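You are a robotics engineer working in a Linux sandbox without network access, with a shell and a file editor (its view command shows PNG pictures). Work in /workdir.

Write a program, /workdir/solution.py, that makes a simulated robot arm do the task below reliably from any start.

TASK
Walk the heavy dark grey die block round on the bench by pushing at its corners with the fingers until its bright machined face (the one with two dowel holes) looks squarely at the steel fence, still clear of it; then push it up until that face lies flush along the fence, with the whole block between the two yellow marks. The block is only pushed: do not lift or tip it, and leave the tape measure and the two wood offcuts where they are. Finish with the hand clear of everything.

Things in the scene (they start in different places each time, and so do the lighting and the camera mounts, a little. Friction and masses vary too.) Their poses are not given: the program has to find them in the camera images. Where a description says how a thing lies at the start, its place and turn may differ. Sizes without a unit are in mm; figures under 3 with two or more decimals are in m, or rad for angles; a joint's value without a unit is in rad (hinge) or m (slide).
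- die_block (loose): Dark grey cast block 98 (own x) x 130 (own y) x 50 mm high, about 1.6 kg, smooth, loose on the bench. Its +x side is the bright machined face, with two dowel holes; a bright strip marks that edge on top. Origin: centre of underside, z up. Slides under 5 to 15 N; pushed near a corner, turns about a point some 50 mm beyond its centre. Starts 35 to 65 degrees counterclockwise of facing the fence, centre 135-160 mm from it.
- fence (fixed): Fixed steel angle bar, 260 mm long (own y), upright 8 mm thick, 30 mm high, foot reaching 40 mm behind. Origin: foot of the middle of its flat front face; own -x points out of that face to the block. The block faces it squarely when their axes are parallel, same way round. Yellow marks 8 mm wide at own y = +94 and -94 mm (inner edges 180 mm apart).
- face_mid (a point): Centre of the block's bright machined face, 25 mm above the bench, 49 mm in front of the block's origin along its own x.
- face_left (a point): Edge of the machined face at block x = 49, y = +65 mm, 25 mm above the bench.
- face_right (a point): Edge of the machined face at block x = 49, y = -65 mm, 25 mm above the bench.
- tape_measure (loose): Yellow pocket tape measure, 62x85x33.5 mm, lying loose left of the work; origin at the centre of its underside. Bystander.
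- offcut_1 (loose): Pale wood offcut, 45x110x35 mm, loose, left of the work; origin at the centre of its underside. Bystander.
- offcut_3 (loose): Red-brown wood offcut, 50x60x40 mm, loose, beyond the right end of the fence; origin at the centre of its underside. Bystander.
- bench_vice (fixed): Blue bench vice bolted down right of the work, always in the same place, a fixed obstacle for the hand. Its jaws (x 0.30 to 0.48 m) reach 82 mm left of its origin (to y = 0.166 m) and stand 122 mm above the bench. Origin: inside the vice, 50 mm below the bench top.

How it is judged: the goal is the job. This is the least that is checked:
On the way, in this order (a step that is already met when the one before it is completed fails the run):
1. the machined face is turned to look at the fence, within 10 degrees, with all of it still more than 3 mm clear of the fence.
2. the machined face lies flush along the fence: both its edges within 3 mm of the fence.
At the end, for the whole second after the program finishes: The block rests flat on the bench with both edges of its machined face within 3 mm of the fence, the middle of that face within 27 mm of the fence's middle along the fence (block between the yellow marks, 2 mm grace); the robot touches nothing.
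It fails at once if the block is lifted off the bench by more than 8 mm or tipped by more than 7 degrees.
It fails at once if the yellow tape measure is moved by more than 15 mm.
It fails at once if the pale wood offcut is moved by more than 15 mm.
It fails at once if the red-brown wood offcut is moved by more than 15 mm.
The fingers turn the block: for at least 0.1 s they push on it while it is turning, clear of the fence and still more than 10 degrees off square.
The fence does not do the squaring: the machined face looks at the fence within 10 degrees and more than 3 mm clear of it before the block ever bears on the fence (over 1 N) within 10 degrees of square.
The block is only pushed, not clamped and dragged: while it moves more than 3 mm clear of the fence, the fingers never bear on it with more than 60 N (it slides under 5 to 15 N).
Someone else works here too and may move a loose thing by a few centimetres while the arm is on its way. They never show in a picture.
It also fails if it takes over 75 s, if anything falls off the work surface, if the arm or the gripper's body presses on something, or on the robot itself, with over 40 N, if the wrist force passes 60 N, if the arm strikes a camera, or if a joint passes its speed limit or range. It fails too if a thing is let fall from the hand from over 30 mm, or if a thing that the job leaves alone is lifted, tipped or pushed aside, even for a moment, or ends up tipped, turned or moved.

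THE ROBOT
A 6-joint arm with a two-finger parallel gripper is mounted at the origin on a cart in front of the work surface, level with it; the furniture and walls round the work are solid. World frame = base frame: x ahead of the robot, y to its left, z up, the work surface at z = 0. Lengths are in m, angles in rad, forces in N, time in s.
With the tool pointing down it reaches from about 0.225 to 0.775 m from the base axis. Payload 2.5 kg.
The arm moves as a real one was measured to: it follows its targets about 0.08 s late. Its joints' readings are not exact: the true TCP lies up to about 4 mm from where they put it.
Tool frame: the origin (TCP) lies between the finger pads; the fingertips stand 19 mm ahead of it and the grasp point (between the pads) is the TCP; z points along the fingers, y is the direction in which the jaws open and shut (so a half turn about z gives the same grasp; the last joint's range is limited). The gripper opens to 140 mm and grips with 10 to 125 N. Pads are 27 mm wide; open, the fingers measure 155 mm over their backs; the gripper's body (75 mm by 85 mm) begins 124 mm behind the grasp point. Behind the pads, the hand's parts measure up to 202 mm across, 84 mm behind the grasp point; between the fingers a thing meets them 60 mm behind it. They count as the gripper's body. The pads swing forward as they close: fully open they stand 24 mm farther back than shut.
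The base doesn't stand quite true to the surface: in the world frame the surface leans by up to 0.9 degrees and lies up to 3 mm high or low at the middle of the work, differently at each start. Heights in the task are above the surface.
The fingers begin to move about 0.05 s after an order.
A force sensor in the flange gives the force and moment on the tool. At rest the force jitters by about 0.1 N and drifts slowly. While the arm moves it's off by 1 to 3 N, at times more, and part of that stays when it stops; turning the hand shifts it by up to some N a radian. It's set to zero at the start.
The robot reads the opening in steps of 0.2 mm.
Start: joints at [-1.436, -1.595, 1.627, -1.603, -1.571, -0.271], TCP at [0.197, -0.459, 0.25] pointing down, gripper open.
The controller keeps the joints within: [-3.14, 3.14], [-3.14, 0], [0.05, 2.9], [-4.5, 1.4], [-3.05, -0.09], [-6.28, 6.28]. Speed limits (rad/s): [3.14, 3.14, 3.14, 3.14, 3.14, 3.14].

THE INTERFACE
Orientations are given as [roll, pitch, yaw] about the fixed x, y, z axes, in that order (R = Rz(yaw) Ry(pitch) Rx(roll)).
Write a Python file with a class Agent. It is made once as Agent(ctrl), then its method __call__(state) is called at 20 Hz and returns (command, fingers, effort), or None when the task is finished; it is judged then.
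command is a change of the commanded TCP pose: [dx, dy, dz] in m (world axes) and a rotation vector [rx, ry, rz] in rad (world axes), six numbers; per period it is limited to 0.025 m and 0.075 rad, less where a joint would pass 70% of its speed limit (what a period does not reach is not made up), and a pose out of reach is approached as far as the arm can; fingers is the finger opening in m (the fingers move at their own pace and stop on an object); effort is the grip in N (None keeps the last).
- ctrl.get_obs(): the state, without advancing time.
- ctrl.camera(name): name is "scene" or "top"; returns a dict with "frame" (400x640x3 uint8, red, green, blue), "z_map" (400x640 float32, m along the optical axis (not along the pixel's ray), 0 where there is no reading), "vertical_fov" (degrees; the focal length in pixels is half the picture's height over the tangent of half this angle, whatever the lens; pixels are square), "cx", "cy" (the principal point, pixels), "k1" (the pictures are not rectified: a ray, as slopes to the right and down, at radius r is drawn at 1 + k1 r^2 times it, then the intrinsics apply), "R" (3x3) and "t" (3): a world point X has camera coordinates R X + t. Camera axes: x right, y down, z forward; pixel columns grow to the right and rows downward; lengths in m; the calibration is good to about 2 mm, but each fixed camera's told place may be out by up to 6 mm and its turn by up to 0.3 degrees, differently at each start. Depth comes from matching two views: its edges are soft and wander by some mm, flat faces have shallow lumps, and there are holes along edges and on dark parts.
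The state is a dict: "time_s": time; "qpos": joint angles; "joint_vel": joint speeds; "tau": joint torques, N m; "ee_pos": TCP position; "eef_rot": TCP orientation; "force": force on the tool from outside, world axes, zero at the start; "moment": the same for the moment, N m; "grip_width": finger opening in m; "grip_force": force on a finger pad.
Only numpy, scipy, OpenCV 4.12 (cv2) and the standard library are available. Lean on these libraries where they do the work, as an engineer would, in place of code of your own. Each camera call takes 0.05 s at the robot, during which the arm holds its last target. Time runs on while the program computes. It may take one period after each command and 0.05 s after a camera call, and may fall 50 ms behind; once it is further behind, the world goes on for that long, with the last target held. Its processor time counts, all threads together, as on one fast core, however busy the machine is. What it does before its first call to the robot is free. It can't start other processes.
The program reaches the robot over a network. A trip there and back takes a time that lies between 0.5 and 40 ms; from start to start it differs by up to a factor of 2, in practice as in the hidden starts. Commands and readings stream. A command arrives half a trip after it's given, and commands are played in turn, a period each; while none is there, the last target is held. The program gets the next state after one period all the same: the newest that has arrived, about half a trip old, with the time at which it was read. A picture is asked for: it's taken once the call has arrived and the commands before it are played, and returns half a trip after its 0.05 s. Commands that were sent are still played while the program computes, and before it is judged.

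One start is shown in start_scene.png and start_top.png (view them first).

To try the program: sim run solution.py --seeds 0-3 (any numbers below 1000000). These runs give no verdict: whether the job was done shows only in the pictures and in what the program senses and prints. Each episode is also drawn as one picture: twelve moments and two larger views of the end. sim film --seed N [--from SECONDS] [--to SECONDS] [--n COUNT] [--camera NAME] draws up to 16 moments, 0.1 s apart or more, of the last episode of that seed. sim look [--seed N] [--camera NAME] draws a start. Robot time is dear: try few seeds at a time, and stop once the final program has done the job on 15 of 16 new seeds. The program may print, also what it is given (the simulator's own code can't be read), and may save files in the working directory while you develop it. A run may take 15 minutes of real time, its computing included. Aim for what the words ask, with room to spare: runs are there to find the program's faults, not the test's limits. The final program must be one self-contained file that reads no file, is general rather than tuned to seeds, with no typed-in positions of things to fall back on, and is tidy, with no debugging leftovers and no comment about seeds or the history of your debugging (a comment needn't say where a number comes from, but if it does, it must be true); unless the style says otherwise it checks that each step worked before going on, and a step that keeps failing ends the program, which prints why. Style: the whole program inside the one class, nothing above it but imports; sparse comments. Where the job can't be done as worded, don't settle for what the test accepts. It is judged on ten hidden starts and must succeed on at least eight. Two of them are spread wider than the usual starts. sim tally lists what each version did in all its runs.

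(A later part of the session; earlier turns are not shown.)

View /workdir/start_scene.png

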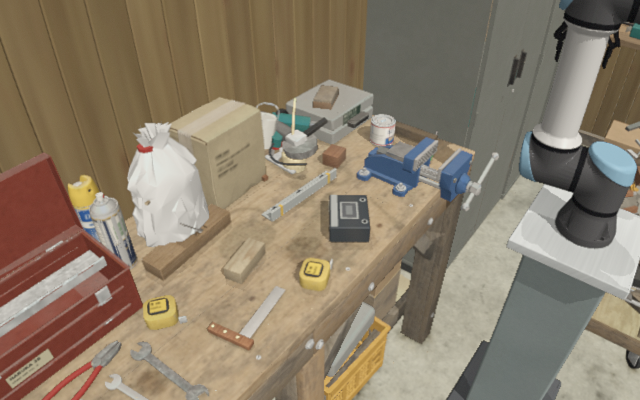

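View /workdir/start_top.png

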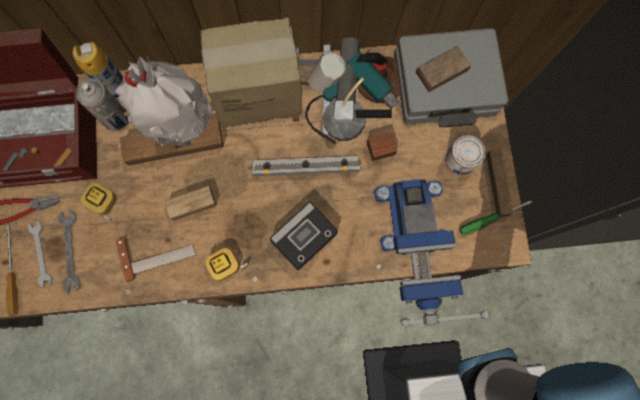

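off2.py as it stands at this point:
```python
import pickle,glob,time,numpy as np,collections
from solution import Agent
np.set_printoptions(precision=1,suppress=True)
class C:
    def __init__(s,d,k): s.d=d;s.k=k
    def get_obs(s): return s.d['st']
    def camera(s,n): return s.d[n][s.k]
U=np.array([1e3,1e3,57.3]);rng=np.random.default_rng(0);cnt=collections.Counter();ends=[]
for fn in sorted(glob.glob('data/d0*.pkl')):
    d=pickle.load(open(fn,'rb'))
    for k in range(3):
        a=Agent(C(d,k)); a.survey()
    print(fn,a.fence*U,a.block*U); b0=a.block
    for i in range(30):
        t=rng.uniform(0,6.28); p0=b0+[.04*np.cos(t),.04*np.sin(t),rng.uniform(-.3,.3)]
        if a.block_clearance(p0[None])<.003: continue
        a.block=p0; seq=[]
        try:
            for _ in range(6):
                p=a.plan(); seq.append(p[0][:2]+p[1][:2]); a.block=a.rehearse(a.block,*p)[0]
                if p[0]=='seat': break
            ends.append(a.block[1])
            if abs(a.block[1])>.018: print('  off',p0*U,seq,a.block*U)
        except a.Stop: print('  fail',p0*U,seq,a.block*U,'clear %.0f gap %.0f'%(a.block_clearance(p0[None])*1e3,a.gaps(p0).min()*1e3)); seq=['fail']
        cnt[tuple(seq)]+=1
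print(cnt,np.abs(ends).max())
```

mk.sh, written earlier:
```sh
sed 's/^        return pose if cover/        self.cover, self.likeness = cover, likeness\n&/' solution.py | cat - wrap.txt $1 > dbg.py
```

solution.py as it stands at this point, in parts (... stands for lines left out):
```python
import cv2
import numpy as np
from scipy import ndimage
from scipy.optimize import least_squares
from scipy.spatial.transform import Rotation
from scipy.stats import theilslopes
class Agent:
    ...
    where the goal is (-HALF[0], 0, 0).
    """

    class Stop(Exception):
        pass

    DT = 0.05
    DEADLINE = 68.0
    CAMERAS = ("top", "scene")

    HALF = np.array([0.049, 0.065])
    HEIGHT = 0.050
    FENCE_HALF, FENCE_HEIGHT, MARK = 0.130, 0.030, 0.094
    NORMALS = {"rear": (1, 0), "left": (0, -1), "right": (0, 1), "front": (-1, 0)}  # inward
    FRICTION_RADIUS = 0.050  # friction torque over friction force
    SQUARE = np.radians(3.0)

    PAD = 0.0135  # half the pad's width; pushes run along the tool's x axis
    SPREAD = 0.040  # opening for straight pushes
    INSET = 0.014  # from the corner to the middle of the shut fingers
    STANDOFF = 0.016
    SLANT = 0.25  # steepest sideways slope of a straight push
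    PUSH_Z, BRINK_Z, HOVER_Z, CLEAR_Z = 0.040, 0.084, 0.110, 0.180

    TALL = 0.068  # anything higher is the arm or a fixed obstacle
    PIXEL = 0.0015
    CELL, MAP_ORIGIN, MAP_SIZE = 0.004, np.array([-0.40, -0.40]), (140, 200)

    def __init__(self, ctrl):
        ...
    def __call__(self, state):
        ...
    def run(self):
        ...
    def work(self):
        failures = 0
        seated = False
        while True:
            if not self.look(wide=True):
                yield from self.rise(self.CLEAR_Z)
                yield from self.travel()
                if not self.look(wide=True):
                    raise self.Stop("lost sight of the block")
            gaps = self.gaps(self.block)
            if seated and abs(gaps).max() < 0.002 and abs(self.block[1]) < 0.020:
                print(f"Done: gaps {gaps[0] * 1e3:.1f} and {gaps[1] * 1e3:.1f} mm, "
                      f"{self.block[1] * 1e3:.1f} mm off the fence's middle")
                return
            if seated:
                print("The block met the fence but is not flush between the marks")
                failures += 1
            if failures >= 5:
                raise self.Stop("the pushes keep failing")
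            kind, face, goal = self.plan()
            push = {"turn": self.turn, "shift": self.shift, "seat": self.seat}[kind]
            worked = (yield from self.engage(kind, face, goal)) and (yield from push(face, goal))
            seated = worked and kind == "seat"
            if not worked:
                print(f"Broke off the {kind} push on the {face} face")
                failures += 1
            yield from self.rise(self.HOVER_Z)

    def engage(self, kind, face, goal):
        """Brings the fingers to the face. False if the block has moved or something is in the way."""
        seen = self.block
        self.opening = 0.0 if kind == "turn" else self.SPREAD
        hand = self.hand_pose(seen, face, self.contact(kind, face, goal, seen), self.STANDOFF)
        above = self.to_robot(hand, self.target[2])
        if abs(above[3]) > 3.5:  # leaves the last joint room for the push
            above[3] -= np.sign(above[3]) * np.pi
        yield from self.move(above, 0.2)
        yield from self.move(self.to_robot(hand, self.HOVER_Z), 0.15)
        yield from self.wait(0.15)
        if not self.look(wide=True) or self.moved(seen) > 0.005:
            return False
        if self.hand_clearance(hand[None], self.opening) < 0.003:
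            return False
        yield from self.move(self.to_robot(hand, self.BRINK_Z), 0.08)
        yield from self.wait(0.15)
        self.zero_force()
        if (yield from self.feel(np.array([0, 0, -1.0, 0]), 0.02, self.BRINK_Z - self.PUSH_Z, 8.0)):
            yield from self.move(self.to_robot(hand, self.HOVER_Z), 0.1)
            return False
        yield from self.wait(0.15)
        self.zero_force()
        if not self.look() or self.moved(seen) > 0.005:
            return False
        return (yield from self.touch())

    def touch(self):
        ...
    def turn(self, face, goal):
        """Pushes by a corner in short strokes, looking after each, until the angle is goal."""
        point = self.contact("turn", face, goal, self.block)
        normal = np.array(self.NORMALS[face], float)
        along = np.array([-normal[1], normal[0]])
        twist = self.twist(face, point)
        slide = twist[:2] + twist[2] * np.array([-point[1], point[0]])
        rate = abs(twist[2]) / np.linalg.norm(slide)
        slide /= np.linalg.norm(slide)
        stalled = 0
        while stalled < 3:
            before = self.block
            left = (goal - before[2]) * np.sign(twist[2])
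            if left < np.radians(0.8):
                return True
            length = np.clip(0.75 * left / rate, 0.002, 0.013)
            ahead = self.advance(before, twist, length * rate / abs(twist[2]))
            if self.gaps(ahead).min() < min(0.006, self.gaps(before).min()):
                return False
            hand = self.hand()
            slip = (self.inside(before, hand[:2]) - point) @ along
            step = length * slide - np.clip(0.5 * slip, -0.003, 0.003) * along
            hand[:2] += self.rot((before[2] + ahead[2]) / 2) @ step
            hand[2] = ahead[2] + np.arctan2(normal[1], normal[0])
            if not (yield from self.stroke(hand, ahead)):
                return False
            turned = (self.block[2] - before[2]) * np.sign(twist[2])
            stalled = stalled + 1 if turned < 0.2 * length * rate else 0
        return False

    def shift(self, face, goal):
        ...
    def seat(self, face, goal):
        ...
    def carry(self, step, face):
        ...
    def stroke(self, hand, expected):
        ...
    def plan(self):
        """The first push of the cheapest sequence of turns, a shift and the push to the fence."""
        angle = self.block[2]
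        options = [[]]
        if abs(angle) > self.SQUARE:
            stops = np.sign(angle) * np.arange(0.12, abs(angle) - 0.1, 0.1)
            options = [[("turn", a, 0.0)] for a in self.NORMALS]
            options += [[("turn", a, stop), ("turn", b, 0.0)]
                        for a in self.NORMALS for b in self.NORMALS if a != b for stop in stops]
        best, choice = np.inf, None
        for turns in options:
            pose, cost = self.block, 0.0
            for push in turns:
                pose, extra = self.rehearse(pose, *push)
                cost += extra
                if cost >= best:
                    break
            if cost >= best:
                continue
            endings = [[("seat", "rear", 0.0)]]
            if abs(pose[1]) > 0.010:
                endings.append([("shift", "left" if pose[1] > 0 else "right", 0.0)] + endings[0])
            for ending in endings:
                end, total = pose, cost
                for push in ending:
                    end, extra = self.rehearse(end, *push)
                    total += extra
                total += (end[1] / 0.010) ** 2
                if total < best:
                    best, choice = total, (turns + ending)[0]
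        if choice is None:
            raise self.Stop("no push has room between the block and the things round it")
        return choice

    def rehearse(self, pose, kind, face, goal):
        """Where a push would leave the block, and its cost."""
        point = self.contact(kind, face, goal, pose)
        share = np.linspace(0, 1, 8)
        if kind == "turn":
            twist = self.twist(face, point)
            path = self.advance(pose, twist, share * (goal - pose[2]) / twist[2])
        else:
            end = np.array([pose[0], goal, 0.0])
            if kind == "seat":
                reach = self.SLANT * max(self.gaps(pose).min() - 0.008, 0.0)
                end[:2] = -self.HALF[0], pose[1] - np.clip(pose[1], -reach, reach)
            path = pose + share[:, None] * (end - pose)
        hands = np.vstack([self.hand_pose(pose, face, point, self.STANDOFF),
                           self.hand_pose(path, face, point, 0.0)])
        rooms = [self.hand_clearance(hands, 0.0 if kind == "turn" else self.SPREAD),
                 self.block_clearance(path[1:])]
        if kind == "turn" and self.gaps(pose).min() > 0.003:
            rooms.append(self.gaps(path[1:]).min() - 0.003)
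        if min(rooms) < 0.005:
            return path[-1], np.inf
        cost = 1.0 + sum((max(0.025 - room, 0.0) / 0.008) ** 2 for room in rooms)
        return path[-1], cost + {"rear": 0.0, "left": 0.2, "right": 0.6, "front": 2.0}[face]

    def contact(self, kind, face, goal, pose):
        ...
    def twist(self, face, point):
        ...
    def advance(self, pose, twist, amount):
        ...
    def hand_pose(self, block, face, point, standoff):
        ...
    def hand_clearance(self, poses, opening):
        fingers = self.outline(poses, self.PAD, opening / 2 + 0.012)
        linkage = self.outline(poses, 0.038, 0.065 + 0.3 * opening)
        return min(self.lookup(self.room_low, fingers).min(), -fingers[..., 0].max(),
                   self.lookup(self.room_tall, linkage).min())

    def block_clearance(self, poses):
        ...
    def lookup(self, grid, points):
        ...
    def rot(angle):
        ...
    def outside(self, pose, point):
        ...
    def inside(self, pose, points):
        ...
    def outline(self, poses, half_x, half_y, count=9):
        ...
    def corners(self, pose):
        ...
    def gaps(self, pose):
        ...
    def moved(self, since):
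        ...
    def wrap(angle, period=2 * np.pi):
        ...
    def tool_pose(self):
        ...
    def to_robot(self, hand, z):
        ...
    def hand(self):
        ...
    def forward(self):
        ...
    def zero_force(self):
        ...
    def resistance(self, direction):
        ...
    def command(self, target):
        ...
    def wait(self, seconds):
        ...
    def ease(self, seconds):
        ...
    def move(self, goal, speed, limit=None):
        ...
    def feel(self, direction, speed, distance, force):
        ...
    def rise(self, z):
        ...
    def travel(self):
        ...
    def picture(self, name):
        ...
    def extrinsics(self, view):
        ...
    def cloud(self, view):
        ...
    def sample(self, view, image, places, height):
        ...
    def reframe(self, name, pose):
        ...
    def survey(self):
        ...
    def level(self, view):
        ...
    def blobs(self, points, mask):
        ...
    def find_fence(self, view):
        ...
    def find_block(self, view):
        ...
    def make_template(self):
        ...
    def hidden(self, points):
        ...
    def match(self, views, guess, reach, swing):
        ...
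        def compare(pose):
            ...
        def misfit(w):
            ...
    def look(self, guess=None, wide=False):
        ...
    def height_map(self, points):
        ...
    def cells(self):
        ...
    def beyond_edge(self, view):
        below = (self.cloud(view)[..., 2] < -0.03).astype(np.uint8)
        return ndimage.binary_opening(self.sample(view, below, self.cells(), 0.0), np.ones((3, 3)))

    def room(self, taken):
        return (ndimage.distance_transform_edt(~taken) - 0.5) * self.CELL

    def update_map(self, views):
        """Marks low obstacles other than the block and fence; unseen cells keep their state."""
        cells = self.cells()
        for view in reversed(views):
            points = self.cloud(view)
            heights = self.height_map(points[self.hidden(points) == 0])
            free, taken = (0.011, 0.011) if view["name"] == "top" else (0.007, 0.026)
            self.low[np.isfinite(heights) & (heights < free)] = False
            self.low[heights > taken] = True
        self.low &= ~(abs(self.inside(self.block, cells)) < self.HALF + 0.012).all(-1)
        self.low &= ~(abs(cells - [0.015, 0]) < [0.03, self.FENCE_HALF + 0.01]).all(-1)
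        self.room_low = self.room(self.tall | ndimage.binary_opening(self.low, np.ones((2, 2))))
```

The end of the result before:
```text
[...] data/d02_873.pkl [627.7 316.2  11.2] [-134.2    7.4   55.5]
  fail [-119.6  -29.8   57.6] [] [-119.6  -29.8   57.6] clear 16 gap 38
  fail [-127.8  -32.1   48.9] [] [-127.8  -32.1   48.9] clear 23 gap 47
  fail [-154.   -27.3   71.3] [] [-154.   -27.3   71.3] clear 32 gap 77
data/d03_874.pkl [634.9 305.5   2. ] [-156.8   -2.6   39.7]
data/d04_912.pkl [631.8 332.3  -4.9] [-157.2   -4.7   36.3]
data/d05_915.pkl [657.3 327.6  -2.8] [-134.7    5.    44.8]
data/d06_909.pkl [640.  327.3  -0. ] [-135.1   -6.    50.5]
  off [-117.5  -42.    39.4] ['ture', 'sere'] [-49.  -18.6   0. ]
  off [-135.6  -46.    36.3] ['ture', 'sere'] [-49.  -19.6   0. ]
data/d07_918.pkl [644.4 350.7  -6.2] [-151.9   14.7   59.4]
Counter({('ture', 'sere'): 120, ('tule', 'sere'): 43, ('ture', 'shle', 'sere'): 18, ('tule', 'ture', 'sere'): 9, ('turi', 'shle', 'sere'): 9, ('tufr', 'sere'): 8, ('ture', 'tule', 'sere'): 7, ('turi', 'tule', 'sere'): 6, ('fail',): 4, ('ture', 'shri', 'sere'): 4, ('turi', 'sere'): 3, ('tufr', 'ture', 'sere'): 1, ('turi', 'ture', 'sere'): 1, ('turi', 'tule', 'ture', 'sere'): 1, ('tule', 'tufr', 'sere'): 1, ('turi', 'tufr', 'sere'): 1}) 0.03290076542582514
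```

```bash
cd /workdir; python3 - <<'E'
s=open('solution.py').read()
def rep(a,b):
    global s
    assert s.count(a)==1,(s.count(a),a)
    s=s.replace(a,b)
rep("self.outline(poses, 0.038, 0.065 + 0.3 * opening)","self.outline(poses, 0.024, 0.065 + 0.3 * opening)")
rep("SLANT = 0.25 ","SLANT = 0.33 ")
rep("reach = self.SLANT * max","reach = 0.75 * self.SLANT * max")
open('solution.py','w').write(s)
E
OMP_NUM_THREADS=1 python3 off2.py | grep -v pkl
cat > force1.txt <<'E'
    def plan(s):
        s.n = getattr(s, 'n', 0) + 1
        if s.n == 1: print('forced left'); return ('turn', 'left', 0.0)
        p = Base.plan(s); print('plan', p); return p
E
cat > force2.txt <<'E'
    def plan(s):
        s.n = getattr(s, 'n', 0) + 1
        if s.n == 1: print('forced right'); return ('turn', 'right', s.block[2] - .45)
        if s.n == 2: print('forced front'); return ('turn', 'front', s.block[2] - .2)
        if s.n == 3: print('forced rear'); return ('turn', 'rear', 0.0)
        if s.n == 4: print('forced shift'); return ('shift', 'left', s.block[1] - .02)
        p = Base.plan(s); print('plan', p); return p
E
rm data/r*; sh mk.sh force1.txt; sim run dbg.py --seeds 1;  sh mk.sh force2.txt; sim run dbg.py --seeds 5
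```

```text
  off [-126.2  -52.5   24. ] ['ture', 'sere'] [-49. -33.   0.]
  off [-117.2  -47.2   25. ] ['ture', 'sere'] [-49.  -29.6   0. ]
  off [-147.3  -55.5   29.9] ['ture', 'sere'] [-49.  -28.9   0. ]
  off [-116.1  -46.2   42.5] ['ture', 'sere'] [-49.  -21.7   0. ]
  off [-161.4  -50.9   46.1] ['tule', 'ture', 'sere'] [-49.  -28.7   0. ]
  off [-158.   -52.6   46.2] ['tufr', 'ture', 'sere'] [-49.  -26.5   0. ]
  off [-157.3  -52.9   37.2] ['ture', 'sere'] [-49.  -20.8   0. ]
  off [-133.   -54.8   32.1] ['ture', 'sere'] [-49.  -30.9   0. ]
  off [-113.7  -44.    25.9] ['ture', 'sere'] [-49. -27.   0.]
  fail [-154.   -27.3   71.3] [] [-154.   -27.3   71.3] clear 32 gap 77
  off [-117.5  -42.    39.4] ['ture', 'sere'] [-49.  -18.7   0. ]
  off [-135.6  -46.    36.3] ['ture', 'sere'] [-49.  -19.8   0. ]
Counter({('ture', 'sere'): 120, ('tule', 'sere'): 43, ('ture', 'shle', 'sere'): 18, ('turi', 'shle', 'sere'): 11, ('ture', 'shri', 'sere'): 9, ('tufr', 'sere'): 8, ('tule', 'ture', 'sere'): 7, ('ture', 'tule', 'sere'): 7, ('turi', 'tule', 'sere'): 5, ('turi', 'sere'): 3, ('tufr', 'ture', 'sere'): 1, ('turi', 'ture', 'sere'): 1, ('fail',): 1, ('tule', 'tufr', 'sere'): 1, ('turi', 'tufr', 'sere'): 1}) 0.03302675213465388
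seed 1: ran (53.83 s, 0.91 s of it while the program computed)
  peaks (forces smoothed over 0.04 s; joint_speed as a share of its limit): {'wrist_N': 38.54, 'joint_speed': 0.47}
  printed:
      nomatch 0.53 0.26
      nomatch 0.33 0.18
    fence [655.2 360.6   0.9] block [-152.6  -13.7   50.3]
      4.3 W [-152.6  -13.8   50.3] c1.00 l0.96 hand [-99.7  73.3] F [-5.5 -0.2 -0.2]
    forced left
      7.0 W [-152.5  -13.7   50.3] c0.75 l0.97 hand [34.8 94.6] F [ 2.8  2.1 -0. ]
     10.1   [-152.5  -13.7   50.2] c0.74 l0.97 hand [34.8 94.6] F [0. 0. 0.]
     11.1   [-152.4  -13.7   50.2] c0.58 l0.96 hand [34.7 78.7] F [ 0.3  0.4 -0.2]
     11.6   [-152.4  -13.7   50.1] c0.55 l0.96 hand [34.6 75.7] F [ 0.2  0.4 -0.1]
     12.1   [-152.2  -13.9   49.8] c0.51 l0.96 hand [34.3 73.2] F [-2.6  3.2  0.6]
     12.7   [-151.   -16.1   48.9] c0.48 l0.96 hand [34.  73.1] F [-2.3  4.6  0.9]
     13.3   [-146.5  -20.7   43.2] c0.42 l0.96 hand [35.3 72.5] F [-2.2  2.6  0.1]
     14.0   [-143.   -25.9   37.3] c0.47 l0.94 hand [36.  72.1] F [-2.6  1.9 -1.3]
     14.7   [-139.9  -31.4   31.4] c0.55 l0.92 hand [36.6 71.6] F [-2.1  1.5 -1.5]
     15.3   [-137.5  -37.    25.6] c0.50 l0.87 hand [36.9 71. ] F [-2.2  1.7 -2.5]
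     16.0   [-135.9  -43.6   20. ] c0.53 l0.83 hand [37.9 70.9] F [-3.   1.  -1.8]
     16.7   [-134.7  -50.1   14.8] c0.52 l0.80 hand [38.5 70.5] F [-2.8  1.2 -1.6]
     17.3   [-134.6  -56.9    9.1] c0.62 l0.80 hand [38.8 70.7] F [-2.9  0.5 -2.2]
     17.9   [-135.1  -63.7    4.2] c0.73 l0.82 hand [39.9 70.3] F [-2.8  0.5 -1.6]
     18.4   [-136.   -67.5    2. ] c0.77 l0.82 hand [39.9 70.1] F [-2.6  0.4 -1.5]
     18.7   [-137.1  -69.6    1. ] c0.76 l0.82 hand [39.3 70.2] F [-1.5  0.3 -1.1]
     19.0   [-137.8  -70.9    1.2] c0.79 l0.81 hand [39.4 69.8] F [-1.3  0.6 -0.5]
     19.3   [-138.4  -72.6    0.5] c0.77 l0.82 hand [38.1 70.3] F [-0.6  0.8 -0.5]
     20.3 W [-138.5  -72.7    0.9] c1.00 l0.82 hand [38.8 80.2] F [-3.7 -2.9 -0.7]
    plan ('seat', 'rear', 0.0)
     22.6 W [-138.7  -72.9    0.8] c0.90 l0.93 hand [-78.4   0. ] F [-10.3   1.3   0.3]
     25.6   [-138.7  -72.9    0.8] c0.85 l0.93 hand [-78.4   0.2] F [0. 0. 0.]
     26.6   [-138.4  -72.9    0.8] c0.73 l0.91 hand [-62.6   0.2] F [-5.5 -1.   3.4]
     27.1   [-135.5  -72.6    0.9] c0.73 l0.92 hand [-62.6   0. ] F [-5.4 -0.9  2.9]
     28.1   [-115.7  -67.4   -0.1] c0.69 l0.89 hand [-62.3   0.3] F [-4.5 -1.7  1.6]
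     29.1   [-95.6 -61.4  -0.6] c0.66 l0.89 hand [-62.4   0.3] F [-3.8 -1.  -1. ]
     30.0   [-75.7 -55.   -0.6] c0.63 l0.92 hand [-62.3   0.5] F [-4.1 -1.5 -1.9]
     31.0   [-56.  -48.4  -0.8] c0.59 l0.85 hand [-62.    0.2] F [-3.5 -1.7 -1.8]
     31.3   [-53.8 -47.7  -0.5] c0.63 l0.85 hand [-62.2   0.6] F [-3.6 -1.6 -1.8]
     34.3 W [-48.8 -47.   -0.2] c0.81 l0.85 hand [-69.4   0.2] F [-0.4 -0.6  0.1]
    The block met the fence but is not flush between the marks
    plan ('shift', 'right', 0.0)
     36.6 W [-48.6 -46.7   0. ] c1.00 l0.83 hand [ -0.5 -94.8] F [ 6.6 -3.9 -0.2]
     39.6   [-48.7 -47.   -0.1] c1.00 l0.84 hand [ -0.2 -94.5] F [0. 0. 0.]
     40.4   [-48.6 -45.7   0. ] c1.00 l0.83 hand [ -0.5 -84.8] F [-1.4 -5.3  1.3]
     41.3   [-48.7 -25.5   0.2] c1.00 l0.83 hand [ -0.6 -85. ] F [ 0.2 -5.   1. ]
     42.2   [-48.8  -5.6  -0. ] c1.00 l0.83 hand [ -0.2 -84.9] F [ 0.4 -5.4  0.9]
     42.6   [-48.6   0.2  -0. ] c1.00 l0.83 hand [ -0.4 -85.1] F [ 0.1 -4.6  0.6]
     43.7 W [-48.7   0.   -0. ] c1.00 l0.84 hand [ -0.3 -94.9] F [ 0.2 -0.2 -0.8]
    plan ('seat', 'rear', 0.0)
     46.0 W [-48.8  -0.4  -0.3] c0.84 l0.85 hand [-78.5  -0. ] F [ 4.2  5.9 -0.3]
     49.0   [-48.8  -0.1  -0.2] c0.74 l0.85 hand [-78.5  -0.1] F [0. 0. 0.]
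     50.0   [-48.8  -0.5  -0.4] c0.56 l0.83 hand [-62.4   0.1] F [-3.5 -0.3  1.3]
     51.6 W [-48.7  -0.2  -0.3] c0.78 l0.85 hand [-68.6  -0.1] F [-0.3 -0.1 -1.2]
    Done: gaps 0.0 and -0.6 mm, -0.2 mm off the fence's middle
    tag 6552_3606
seed 1 drawn, picture: /workdir/pics/film_13_1.png
1 run
seed 5: ran (42.47 s, 0.83 s of it while the program computed)
  peaks (forces smoothed over 0.04 s; joint_speed as a share of its limit): {'wrist_N': 7.02, 'joint_speed': 0.52}
  printed:
      nomatch 0.33 0.23
      nomatch 0.45 0.45
    fence [631.8 332.2  -4.9] block [-157.1   -4.6   36.3]
      4.3 W [-157.1   -4.7   36.3] c1.00 l0.95 hand [-114.5   46.9] F [ 3.9 -2.1  0.1]
    forced right
      7.0 W [-157.1   -4.7   36.2] c1.00 l0.93 hand [-34.9 -94.6] F [ 0.  -0.3 -0.3]
     10.0   [-157.1   -4.7   36.3] c1.00 l0.93 hand [-35.  -94.5] F [0. 0. 0.]
     11.1   [-157.1   -4.5   36.3] c1.00 l0.91 hand [-35.1 -78.6] F [ 2.  -3.3 -0.8]
     11.6   [-158.    -2.3   35.6] c1.00 l0.91 hand [-34.8 -78.4] F [ 1.5 -4.5  0.1]
     12.2   [-162.     4.3   30.2] c1.00 l0.89 hand [-35.3 -79. ] F [ 2.1 -3.1  0.4]
     12.9   [-165.3   10.9   24.5] c1.00 l0.88 hand [-35.2 -79.4] F [ 2.3 -3.6  0.9]
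     13.6   [-167.9   17.7   18.8] c1.00 l0.85 hand [-35.  -79.8] F [ 2.  -4.1  2.2]
     14.2   [-169.9   24.8   13.1] c0.99 l0.83 hand [-34.9 -80.3] F [ 2.5 -4.7  3.2]
     14.6   [-170.4   27.1   11.2] c1.00 l0.83 hand [-34.8 -80.4] F [ 1.9 -4.2  3.1]
     15.7 W [-170.4   27.2   11.1] c1.00 l0.86 hand [-34.7 -90.5] F [ 1.5  0.4 -0.1]
    forced front
     18.0 W [-170.3   27.    11.2] c1.00 l0.90 hand [ 78.4 -50.9] F [ 4.5 -3.3 -0.3]
     21.0   [-170.4   27.    11.1] c1.00 l0.90 hand [ 78.5 -50.8] F [0. 0. 0.]
     22.0   [-170.4   27.    11.1] c1.00 l0.91 hand [ 62.5 -50.8] F [ 0.3  0.3 -0.4]
     22.5   [-170.4   27.    11.1] c1.00 l0.92 hand [ 59.5 -50.8] F [ 0.2  0.3 -0.2]
     23.1   [-171.5   27.1   10.3] c0.95 l0.92 hand [ 58.3 -50.3] F [ 3.9 -0.7 -2.4]
     23.7   [-177.8   26.9    4.1] c1.00 l0.92 hand [ 58.7 -51.3] F [ 2.1 -0.7 -1.8]
     24.2   [-180.7   27.1    1. ] c0.95 l0.92 hand [ 58.7 -51.5] F [ 2.6 -1.1 -1.6]
     24.5   [-181.7   27.2   -0. ] c1.00 l0.92 hand [ 58.9 -51.4] F [ 2.5 -1.2 -2.1]
     25.6 W [-181.7   27.1   -0.1] c1.00 l0.91 hand [ 69.  -51.2] F [ 0.2 -0.4 -0.4]
    forced rear
     26.8 W [-181.6   27.2    0.1] c1.00 l0.89 hand [-78.7 -50.9] F [ 0.2 -0.2 -0.2]
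     29.8   [-181.8   27.     0. ] c1.00 l0.89 hand [-78.5 -50.8] F [0. 0. 0.]
     30.7   [-180.9   27.4    0.5] c0.98 l0.87 hand [-64.8 -50.6] F [-3.9 -0.2  2.6]
     31.8 W [-180.9   27.4    0.6] c1.00 l0.88 hand [-74.9 -50.4] F [ 0.6  0.4 -0.5]
    forced shift
     34.1 W [-180.8   27.5    0.7] c0.52 l0.84 hand [-0.  94.4] F [-1.6  4.3  0.4]
     37.1   [-180.8   27.7    0.9] c0.39 l0.81 hand [ 0.4 94.2] F [0. 0. 0.]
     38.2   [-180.9   27.9    1. ] c0.31 l0.80 hand [ 0.5 78. ] F [-0.4  0.6  0.1]
     38.7   [-180.8   27.7    0.8] c0.29 l0.79 hand [ 0.2 75.2] F [-0.5 -0.2  0.1]
     39.2   [-180.9   25.8    1. ] c0.29 l0.78 hand [ 0.6 74.1] F [ 0.2  3.9 -1.3]
    Broke off the shift push on the left face
     40.3 W [-180.7   25.5    0.8] c0.49 l0.81 hand [ 0.2 84.4] F [ 0.2 -0.1  0.1]
    Stopped: no push has room between the block and the things round it
    tag 6317_3322
seed 5 drawn, picture: /workdir/pics/film_14_5.png
1 run
```

```bash
cd /workdir; cat > maps.py <<'E'
import pickle,sys,numpy as np,cv2
from solution import Agent
a=Agent.__new__(Agent);rows=[]
for fn in sys.argv[1:]:
    d=pickle.load(open(fn,'rb'));ms=[]
    for tt,m,b in d['maps']:
        i=cv2.resize(np.dstack([m,d['maps'][0][1],m]).astype(np.uint8)*200,None,fx=2,fy=2,interpolation=0)
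        cv2.polylines(i,[(((a.corners(b)[[0,1,3,2]]-a.MAP_ORIGIN)/a.CELL*2+1)[:,::-1]).astype(np.int32)],True,(0,255,255)); i=i[::-1,::-1].copy()
        cv2.putText(i,'%.1f'%tt,(5,270),0,.6,(255,255,255)); ms.append(i)
    while len(ms)%4: ms.append(ms[0]*0)
    rows+=[np.hstack(ms[i:i+4]) for i in range(0,len(ms),4)]
cv2.imwrite('a.png',np.vstack(rows))
E
python3 maps.py data/r*.pkl
```

View /workdir/a.png

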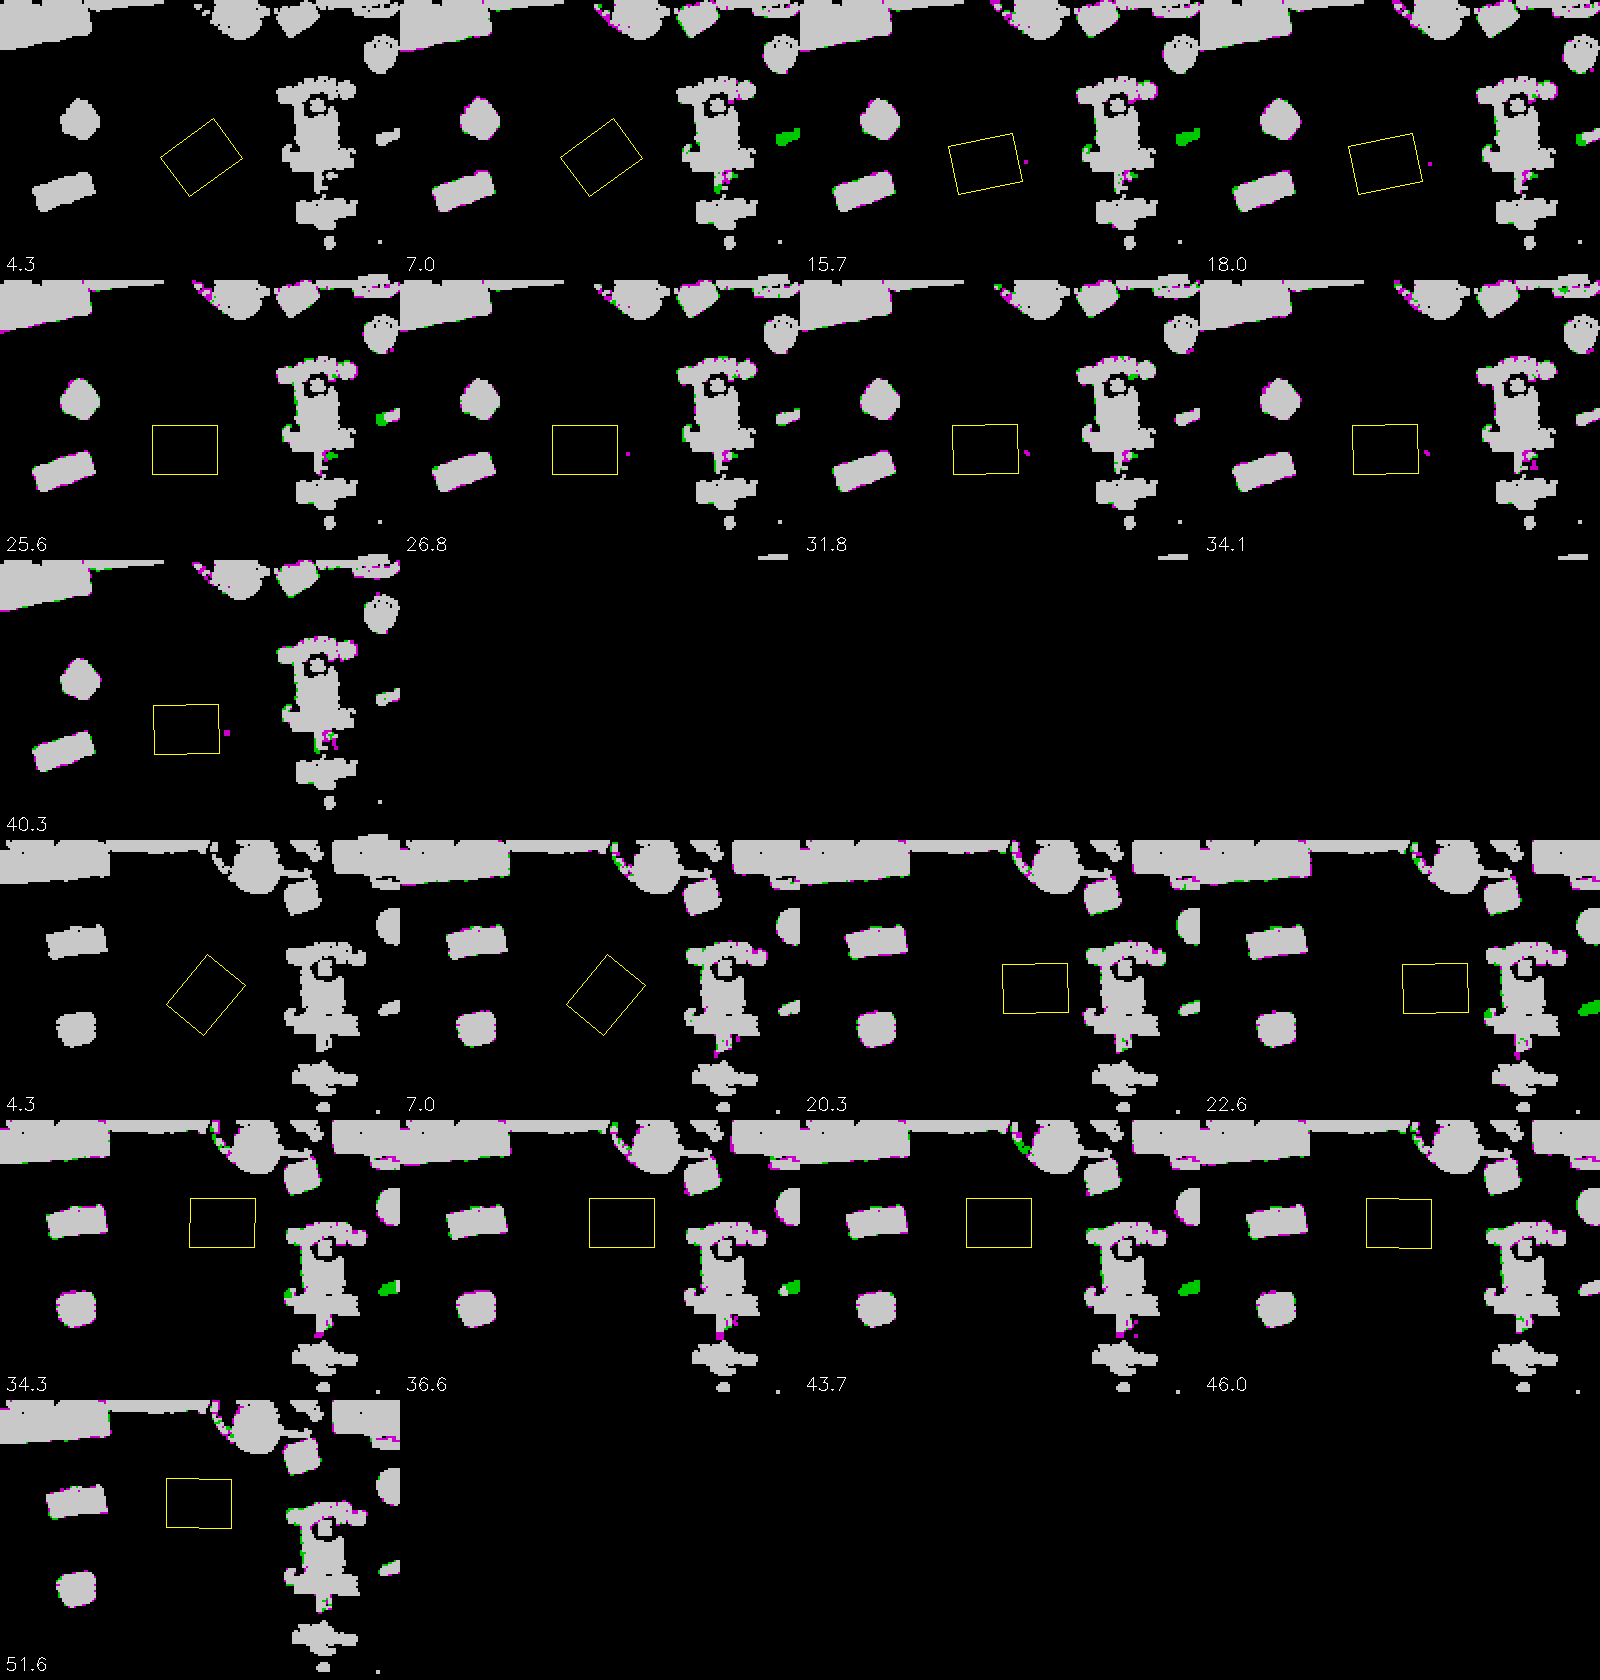

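```bash
cd /workdir; python3 - <<'E'
s=open('solution.py').read()
def rep(a,b):
    global s
    assert s.count(a)==1,(s.count(a),a)
    s=s.replace(a,b)
def between(a,b,new):
    global s
    i=s.index(a);j=s.index(b,i); s=s[:i]+new+s[j:]
s=s[:s.index("    def update_map")]+'''    def update_map(self, views):
        """Marks low obstacles other than the block and fence; unseen cells keep their state."""
        for view in reversed(views):
            points = self.cloud(view)
            # Depth smears beyond the block's outline, most of all in the slanting view.
            block = self.on_block(points[..., :2], 0.005) & (points[..., 2] > 0.03)
            smear = cv2.dilate(block.astype(np.uint8), np.ones((7, 7), np.uint8))
            heights = self.height_map(points[(self.hidden(points) | smear) == 0])
            free, taken = (0.011, 0.011) if view["name"] == "top" else (0.007, 0.026)
            self.low[np.isfinite(heights) & (heights < free)] = False
            self.low[heights > taken] = True
        cells = self.cells()
        self.low &= ~self.on_block(cells, 0.012)
        self.low &= ~(abs(cells - [0.015, 0]) < [0.03, self.FENCE_HALF + 0.01]).all(-1)
        labels, _ = ndimage.label(ndimage.binary_opening(self.low, np.ones((2, 2))))
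        self.room_low = self.room(self.tall | (labels > 0) & (np.bincount(labels.ravel())[labels] > 12))

    def on_block(self, places, margin):
        return (abs(self.inside(self.block, places)) < self.HALF + margin).all(-1)
'''
rep('''            if not self.look(wide=True):
                yield from self.rise(self.CLEAR_Z)
                yield from self.travel()
                if not self.look(wide=True):
                    raise self.Stop("lost sight of the block")
''','''            if not self.look(wide=True):
                yield from self.step_back()
''')
rep('''            kind, face, goal = self.plan()
''','''            choice = self.plan()
            if choice is None:
                yield from self.step_back()
                choice = self.plan()
            if choice is None:
                raise self.Stop("no push has room between the block and the things round it")
            kind, face, goal = choice
''')
rep('''        if choice is None:
            raise self.Stop("no push has room between the block and the things round it")
        return choice''','''        return choice''')
rep('''    def engage(''','''    def step_back(self):
        yield from self.rise(self.CLEAR_Z)
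        yield from self.travel()
        if not self.look(wide=True):
            raise self.Stop("lost sight of the block")

    def engage(''')
rep("np.clip(0.5 * slip, -0.003, 0.003) * along","np.clip(0.5 * slip, -0.2 * length, 0.2 * length) * along")
rep("DEADLINE = 68.0","DEADLINE = 70.0")
rep("a shift and the push to the fence.\"\"\"","a shift and the seating push, if any fits.\"\"\"")
open('solution.py','w').write(s)
E
rm data/r*; sh mk.sh; sim run dbg.py --seeds 4-11 > o.txt; grep -E "seed|peaks|fence|plan|Done|Stop|Broke|block| W |Error" o.txt; grep -o "c[01]\.[0-9]* l[01]\.[0-9]*" o.txt | sort -k2 | head -3;  grep -o "c[01]\.[0-9]* l[01]\.[0-9]*" o.txt | sort | head -3; python3 maps.py data/r*.pkl
```

```text
seed 4: ran (29.27 s, 0.83 s of it while the program computed)
  peaks (forces smoothed over 0.04 s; joint_speed as a share of its limit): {'wrist_N': 30.39, 'joint_speed': 0.47}
    fence [639.9 327.8  -0. ] block [-135.1   -6.4   50.5]
      4.2 W [-135.1   -6.5   50.4] c1.00 l0.97 hand [-99.6  73.4] F [0.2 4.5 0.4]
    plan ('turn', 'rear', 0.0)
      5.3 W [-135.    -6.4   50.4] c1.00 l0.94 hand [-78.5  51.1] F [0.3 4.  0.5]
     15.9 W [-99.    7.8   0.5] c0.88 l0.89 hand [-69.1  51.1] F [ 2.3  0.8 -0.4]
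    plan ('seat', 'rear', 0.0)
     16.7 W [-99.    7.7   0.5] c0.91 l0.89 hand [-78.5   0.3] F [ 3.1  1.9 -0.3]
     27.1 W [-48.2  -0.6  -0. ] c0.79 l0.83 hand [-66.3   0.3] F [-0.2  0.1 -0.4]
    Done: gaps -0.8 and -0.9 mm, -0.6 mm off the fence's middle
seed 5: ran (33.73 s, 0.88 s of it while the program computed)
  peaks (forces smoothed over 0.04 s; joint_speed as a share of its limit): {'wrist_N': 40.45, 'joint_speed': 0.52}
    fence [631.8 332.2  -4.9] block [-157.1   -4.6   36.3]
      4.3 W [-157.1   -4.7   36.3] c1.00 l0.95 hand [-114.5   46.9] F [ 4.1 -2.4 -0.1]
    plan ('turn', 'rear', 0.0)
      5.4 W [-157.1   -4.8   36.3] c1.00 l0.92 hand [-78.5  51. ] F [ 4.8 -1.9 -0.3]
     14.2 W [-129.3    4.6    0.3] c0.84 l0.88 hand [-75.   48.4] F [-0.1 -2.  -0.8]
    plan ('seat', 'rear', 0.0)
     14.9 W [-129.1    4.6    0.7] c0.85 l0.87 hand [-78.6   0.6] F [-0.4 -1.6  0.5]
     25.6 W [-47.3  -0.3  -0.3] c0.76 l0.82 hand [-72.3  -0.6] F [0.  0.2 0.6]
    The block met the fence but is not flush between the marks
    plan ('seat', 'rear', 0.0)
     26.1 W [-47.3  -0.3  -0.4] c0.77 l0.83 hand [-78.5  -0.1] F [0.5 0.1 0.4]
     31.5 W [-47.2  -0.1  -0.1] c0.72 l0.82 hand [-71.4   0. ] F [ 0.1 -0.1 -0.6]
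    Done: gaps -1.7 and -1.8 mm, -0.1 mm off the fence's middle
seed 6: ran (38.12 s, 0.87 s of it while the program computed)
  peaks (forces smoothed over 0.04 s; joint_speed as a share of its limit): {'wrist_N': 29.23, 'joint_speed': 0.5}
    fence [657.4 327.3  -2.7] block [-134.8    5.2   44.8]
      4.1 W [-134.7    5.2   44.8] c1.00 l0.96 hand [-106.3   63.3] F [ 2.6 -4.5 -0.1]
    plan ('turn', 'rear', 0.0)
      5.2 W [-134.7    5.2   44.7] c1.00 l0.94 hand [-78.5  50.9] F [ 2.3 -5.1 -0.2]
     15.0 W [-99.8  21.6   0.7] c0.83 l0.93 hand [-76.1  47. ] F [-1.7 -2.8 -0. ]
    plan ('shift', 'left', 0.0)
     17.3 W [-99.7  21.6   0.7] c0.58 l0.92 hand [ 0.1 94.5] F [-1.4  4.2 -0.5]
     24.3 W [-100.2   -0.3   -0. ] c0.57 l0.91 hand [-0.5 85.4] F [ 0.6 -0.3 -0.7]
    plan ('seat', 'rear', 0.0)
     26.6 W [-100.3   -0.2    0.3] c0.86 l0.90 hand [-78.4   0.3] F [-6.6  0.4 -0.6]
     35.9 W [-48.3   0.3   0.1] c0.78 l0.86 hand [-73.4  -0.4] F [-0.4 -0.2 -0. ]
    Done: gaps -0.8 and -0.7 mm, 0.3 mm off the fence's middle
seed 7: ran (41.34 s, 0.82 s of it while the program computed)
  peaks (forces smoothed over 0.04 s; joint_speed as a share of its limit): {'wrist_N': 31.72, 'joint_speed': 0.46}
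    fence [644.4 350.5  -6.3] block [-152.    15.    59.4]
      4.2 W [-151.9   15.    59.3] c1.00 l0.96 hand [-87.  88.] F [-0.3 -2.9 -0.1]
    plan ('turn', 'left', np.float64(0.32))
      7.0 W [-151.9   15.    59.1] c0.67 l0.93 hand [34.6 94.6] F [-1.3  0.8  0.5]
     18.0 W [-126.6  -23.3   19. ] c0.99 l0.80 hand [38.  82.7] F [ 0.6 -1.9 -0.2]
    plan ('turn', 'rear', 0.0)
     20.4 W [-126.3  -23.7   19. ] c0.99 l0.94 hand [-78.6  51.6] F [-0.5 -5.1 -0.7]
     28.3 W [-109.7  -23.1    0.5] c0.82 l0.89 hand [-70.9  51.2] F [-0.6  0.3  0.5]
    plan ('seat', 'rear', 0.0)
     29.0 W [-109.7  -23.2    0.6] c0.80 l0.86 hand [-78.5   0.3] F [-0.5  0.1  0.4]
     39.1 W [-48.8  -5.4   0. ] c0.66 l0.84 hand [-67.9   0.1] F [ 0.9  0.4 -0.9]
    Done: gaps -0.3 and -0.1 mm, -5.4 mm off the fence's middle
seed 8: ran (27.54 s, 0.62 s of it while the program computed)
  peaks (forces smoothed over 0.04 s; joint_speed as a share of its limit): {'wrist_N': 29.47, 'joint_speed': 0.46}
    fence [625.2 396.4   6.5] block [-137.3   -4.6   46. ]
      4.2 W [-137.3   -4.6   46. ] c1.00 l0.96 hand [-105.    65.5] F [-2.7  5.9  0.1]
    plan ('turn', 'rear', 0.0)
      5.3 W [-137.3   -4.6   46. ] c1.00 l0.95 hand [-78.5  51. ] F [-2.7  5.7  0. ]
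     15.3 W [-101.    11.3    0.2] c0.88 l0.91 hand [-75.3  48.1] F [1.8 4.7 0. ]
    plan ('seat', 'rear', 0.0)
     16.0 W [-101.    11.1    0.2] c0.91 l0.93 hand [-78.5   0.3] F [ 2.7  4.7 -0.1]
     25.3 W [-47.9  -0.2   0.1] c0.87 l0.88 hand [-72.6   0.4] F [ 0.6  0.  -0.3]
    Done: gaps -1.2 and -1.0 mm, -0.2 mm off the fence's middle
seed 9: ran (38.99 s, 0.9 s of it while the program computed)
  peaks (forces smoothed over 0.04 s; joint_speed as a share of its limit): {'wrist_N': 30.8, 'joint_speed': 0.46}
    fence [623.6 392.1   4.7] block [-145.    17.    45.9]
      4.3 W [-145.    17.    45.9] c1.00 l0.96 hand [-105.1   65.4] F [-2.9 -2.4 -0.8]
    plan ('turn', 'left', np.float64(0.22))
      7.1 W [-144.9   17.    45.8] c0.58 l0.96 hand [34.8 94.6] F [-0.2  1.1 -0.6]
     16.9 W [-129.7  -16.2   13.1] c0.84 l0.92 hand [36.7 83.8] F [ 0.2 -2.5 -0.5]
    plan ('turn', 'rear', 0.0)
     19.2 W [-129.7  -16.4   13. ] c0.99 l0.95 hand [-78.6  50.9] F [-4.  -4.2 -0.3]
     25.8 W [-119.1  -15.9    0.2] c0.93 l0.94 hand [-75.4  50. ] F [-0.4 -0.3 -0.7]
    plan ('seat', 'rear', 0.0)
     26.5 W [-119.1  -15.9    0.4] c0.90 l0.92 hand [-78.5   0.2] F [-0.4  0.7 -0.7]
     36.8 W [-48.   -0.   -0.2] c0.84 l0.88 hand [-72.1   0.1] F [-0.1  0.7 -1.3]
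    Done: gaps -0.8 and -1.2 mm, -0.0 mm off the fence's middle
seed 10: ran (28.28 s, 0.62 s of it while the program computed)
  peaks (forces smoothed over 0.04 s; joint_speed as a share of its limit): {'wrist_N': 29.23, 'joint_speed': 0.51}
    fence [641.9 377.3  -5.2] block [-143.8   -6.8   39.7]
      4.4 W [-143.8   -6.9   39.7] c1.00 l0.97 hand [-111.4   53.7] F [2.2 1.8 0.3]
    plan ('turn', 'rear', 0.0)
      5.5 W [-143.9   -6.9   39.7] c1.00 l0.95 hand [-78.5  51. ] F [2.3 2.1 0.1]
     14.8 W [-115.2    2.7    0.3] c0.79 l0.88 hand [-71.  50.] F [ 1.5 -0.  -0.7]
    plan ('seat', 'rear', 0.0)
     15.5 W [-115.2    2.7    0.5] c0.83 l0.90 hand [-78.5   0.3] F [ 1.6 -0.4 -0.8]
     26.1 W [-48.4  -0.1  -0.2] c0.71 l0.86 hand [-67.5   0.1] F [ 0.2  0.6 -0. ]
    Done: gaps -0.3 and -0.9 mm, -0.1 mm off the fence's middle
seed 11: ran (42.28 s, 0.82 s of it while the program computed)
  peaks (forces smoothed over 0.04 s; joint_speed as a share of its limit): {'wrist_N': 29.82, 'joint_speed': 0.51}
    fence [607.8 375.3 -10.7] block [-155.2   16.9   38.8]
      4.5 W [-155.2   16.9   38.8] c1.00 l0.95 hand [-112.3   51.9] F [-2.2  2.2  0.5]
    plan ('turn', 'rear', np.float64(0.32))
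      5.5 W [-155.2   16.9   38.8] c1.00 l0.95 hand [-78.5  51. ] F [-2.   2.2  0.1]
     14.1 W [-139.6   23.1   19. ] c0.90 l0.94 hand [-66.1  52.2] F [0.6 1.2 0.2]
    plan ('turn', 'left', 0.0)
     16.4 W [-139.5   23.1   19.2] c0.96 l0.91 hand [35.1 94.5] F [ 1.8 -2.1 -0.1]
     25.3 W [-135.3   -3.2    0. ] c1.00 l0.87 hand [35.4 86.3] F [-0.8 -0.8 -0.5]
    plan ('seat', 'rear', 0.0)
     27.6 W [-135.6   -3.5   -0. ] c0.82 l0.93 hand [-78.2   0.2] F [-0.4  3.4 -0.2]
     40.1 W [-48.3   0.3  -0. ] c0.71 l0.87 hand [-62.4  -0.4] F [-0.7 -0.3 -0.6]
    Done: gaps -0.7 and -0.7 mm, 0.3 mm off the fence's middle
seed 4 drawn, picture: /workdir/pics/film_22_4.png
seed 5 drawn, picture: /workdir/pics/film_22_5.png
seed 6 drawn, picture: /workdir/pics/film_22_6.png
seed 7 drawn, picture: /workdir/pics/film_22_7.png
seed 8 drawn, picture: /workdir/pics/film_22_8.png
seed 9 drawn, picture: /workdir/pics/film_22_9.png
seed 10 drawn, picture: /workdir/pics/film_22_10.png
seed 11 drawn, picture: /workdir/pics/film_22_11.png
c0.52 l0.80
c0.99 l0.80
c0.47 l0.81
c0.29 l0.87
c0.29 l0.88
c0.31 l0.89
```

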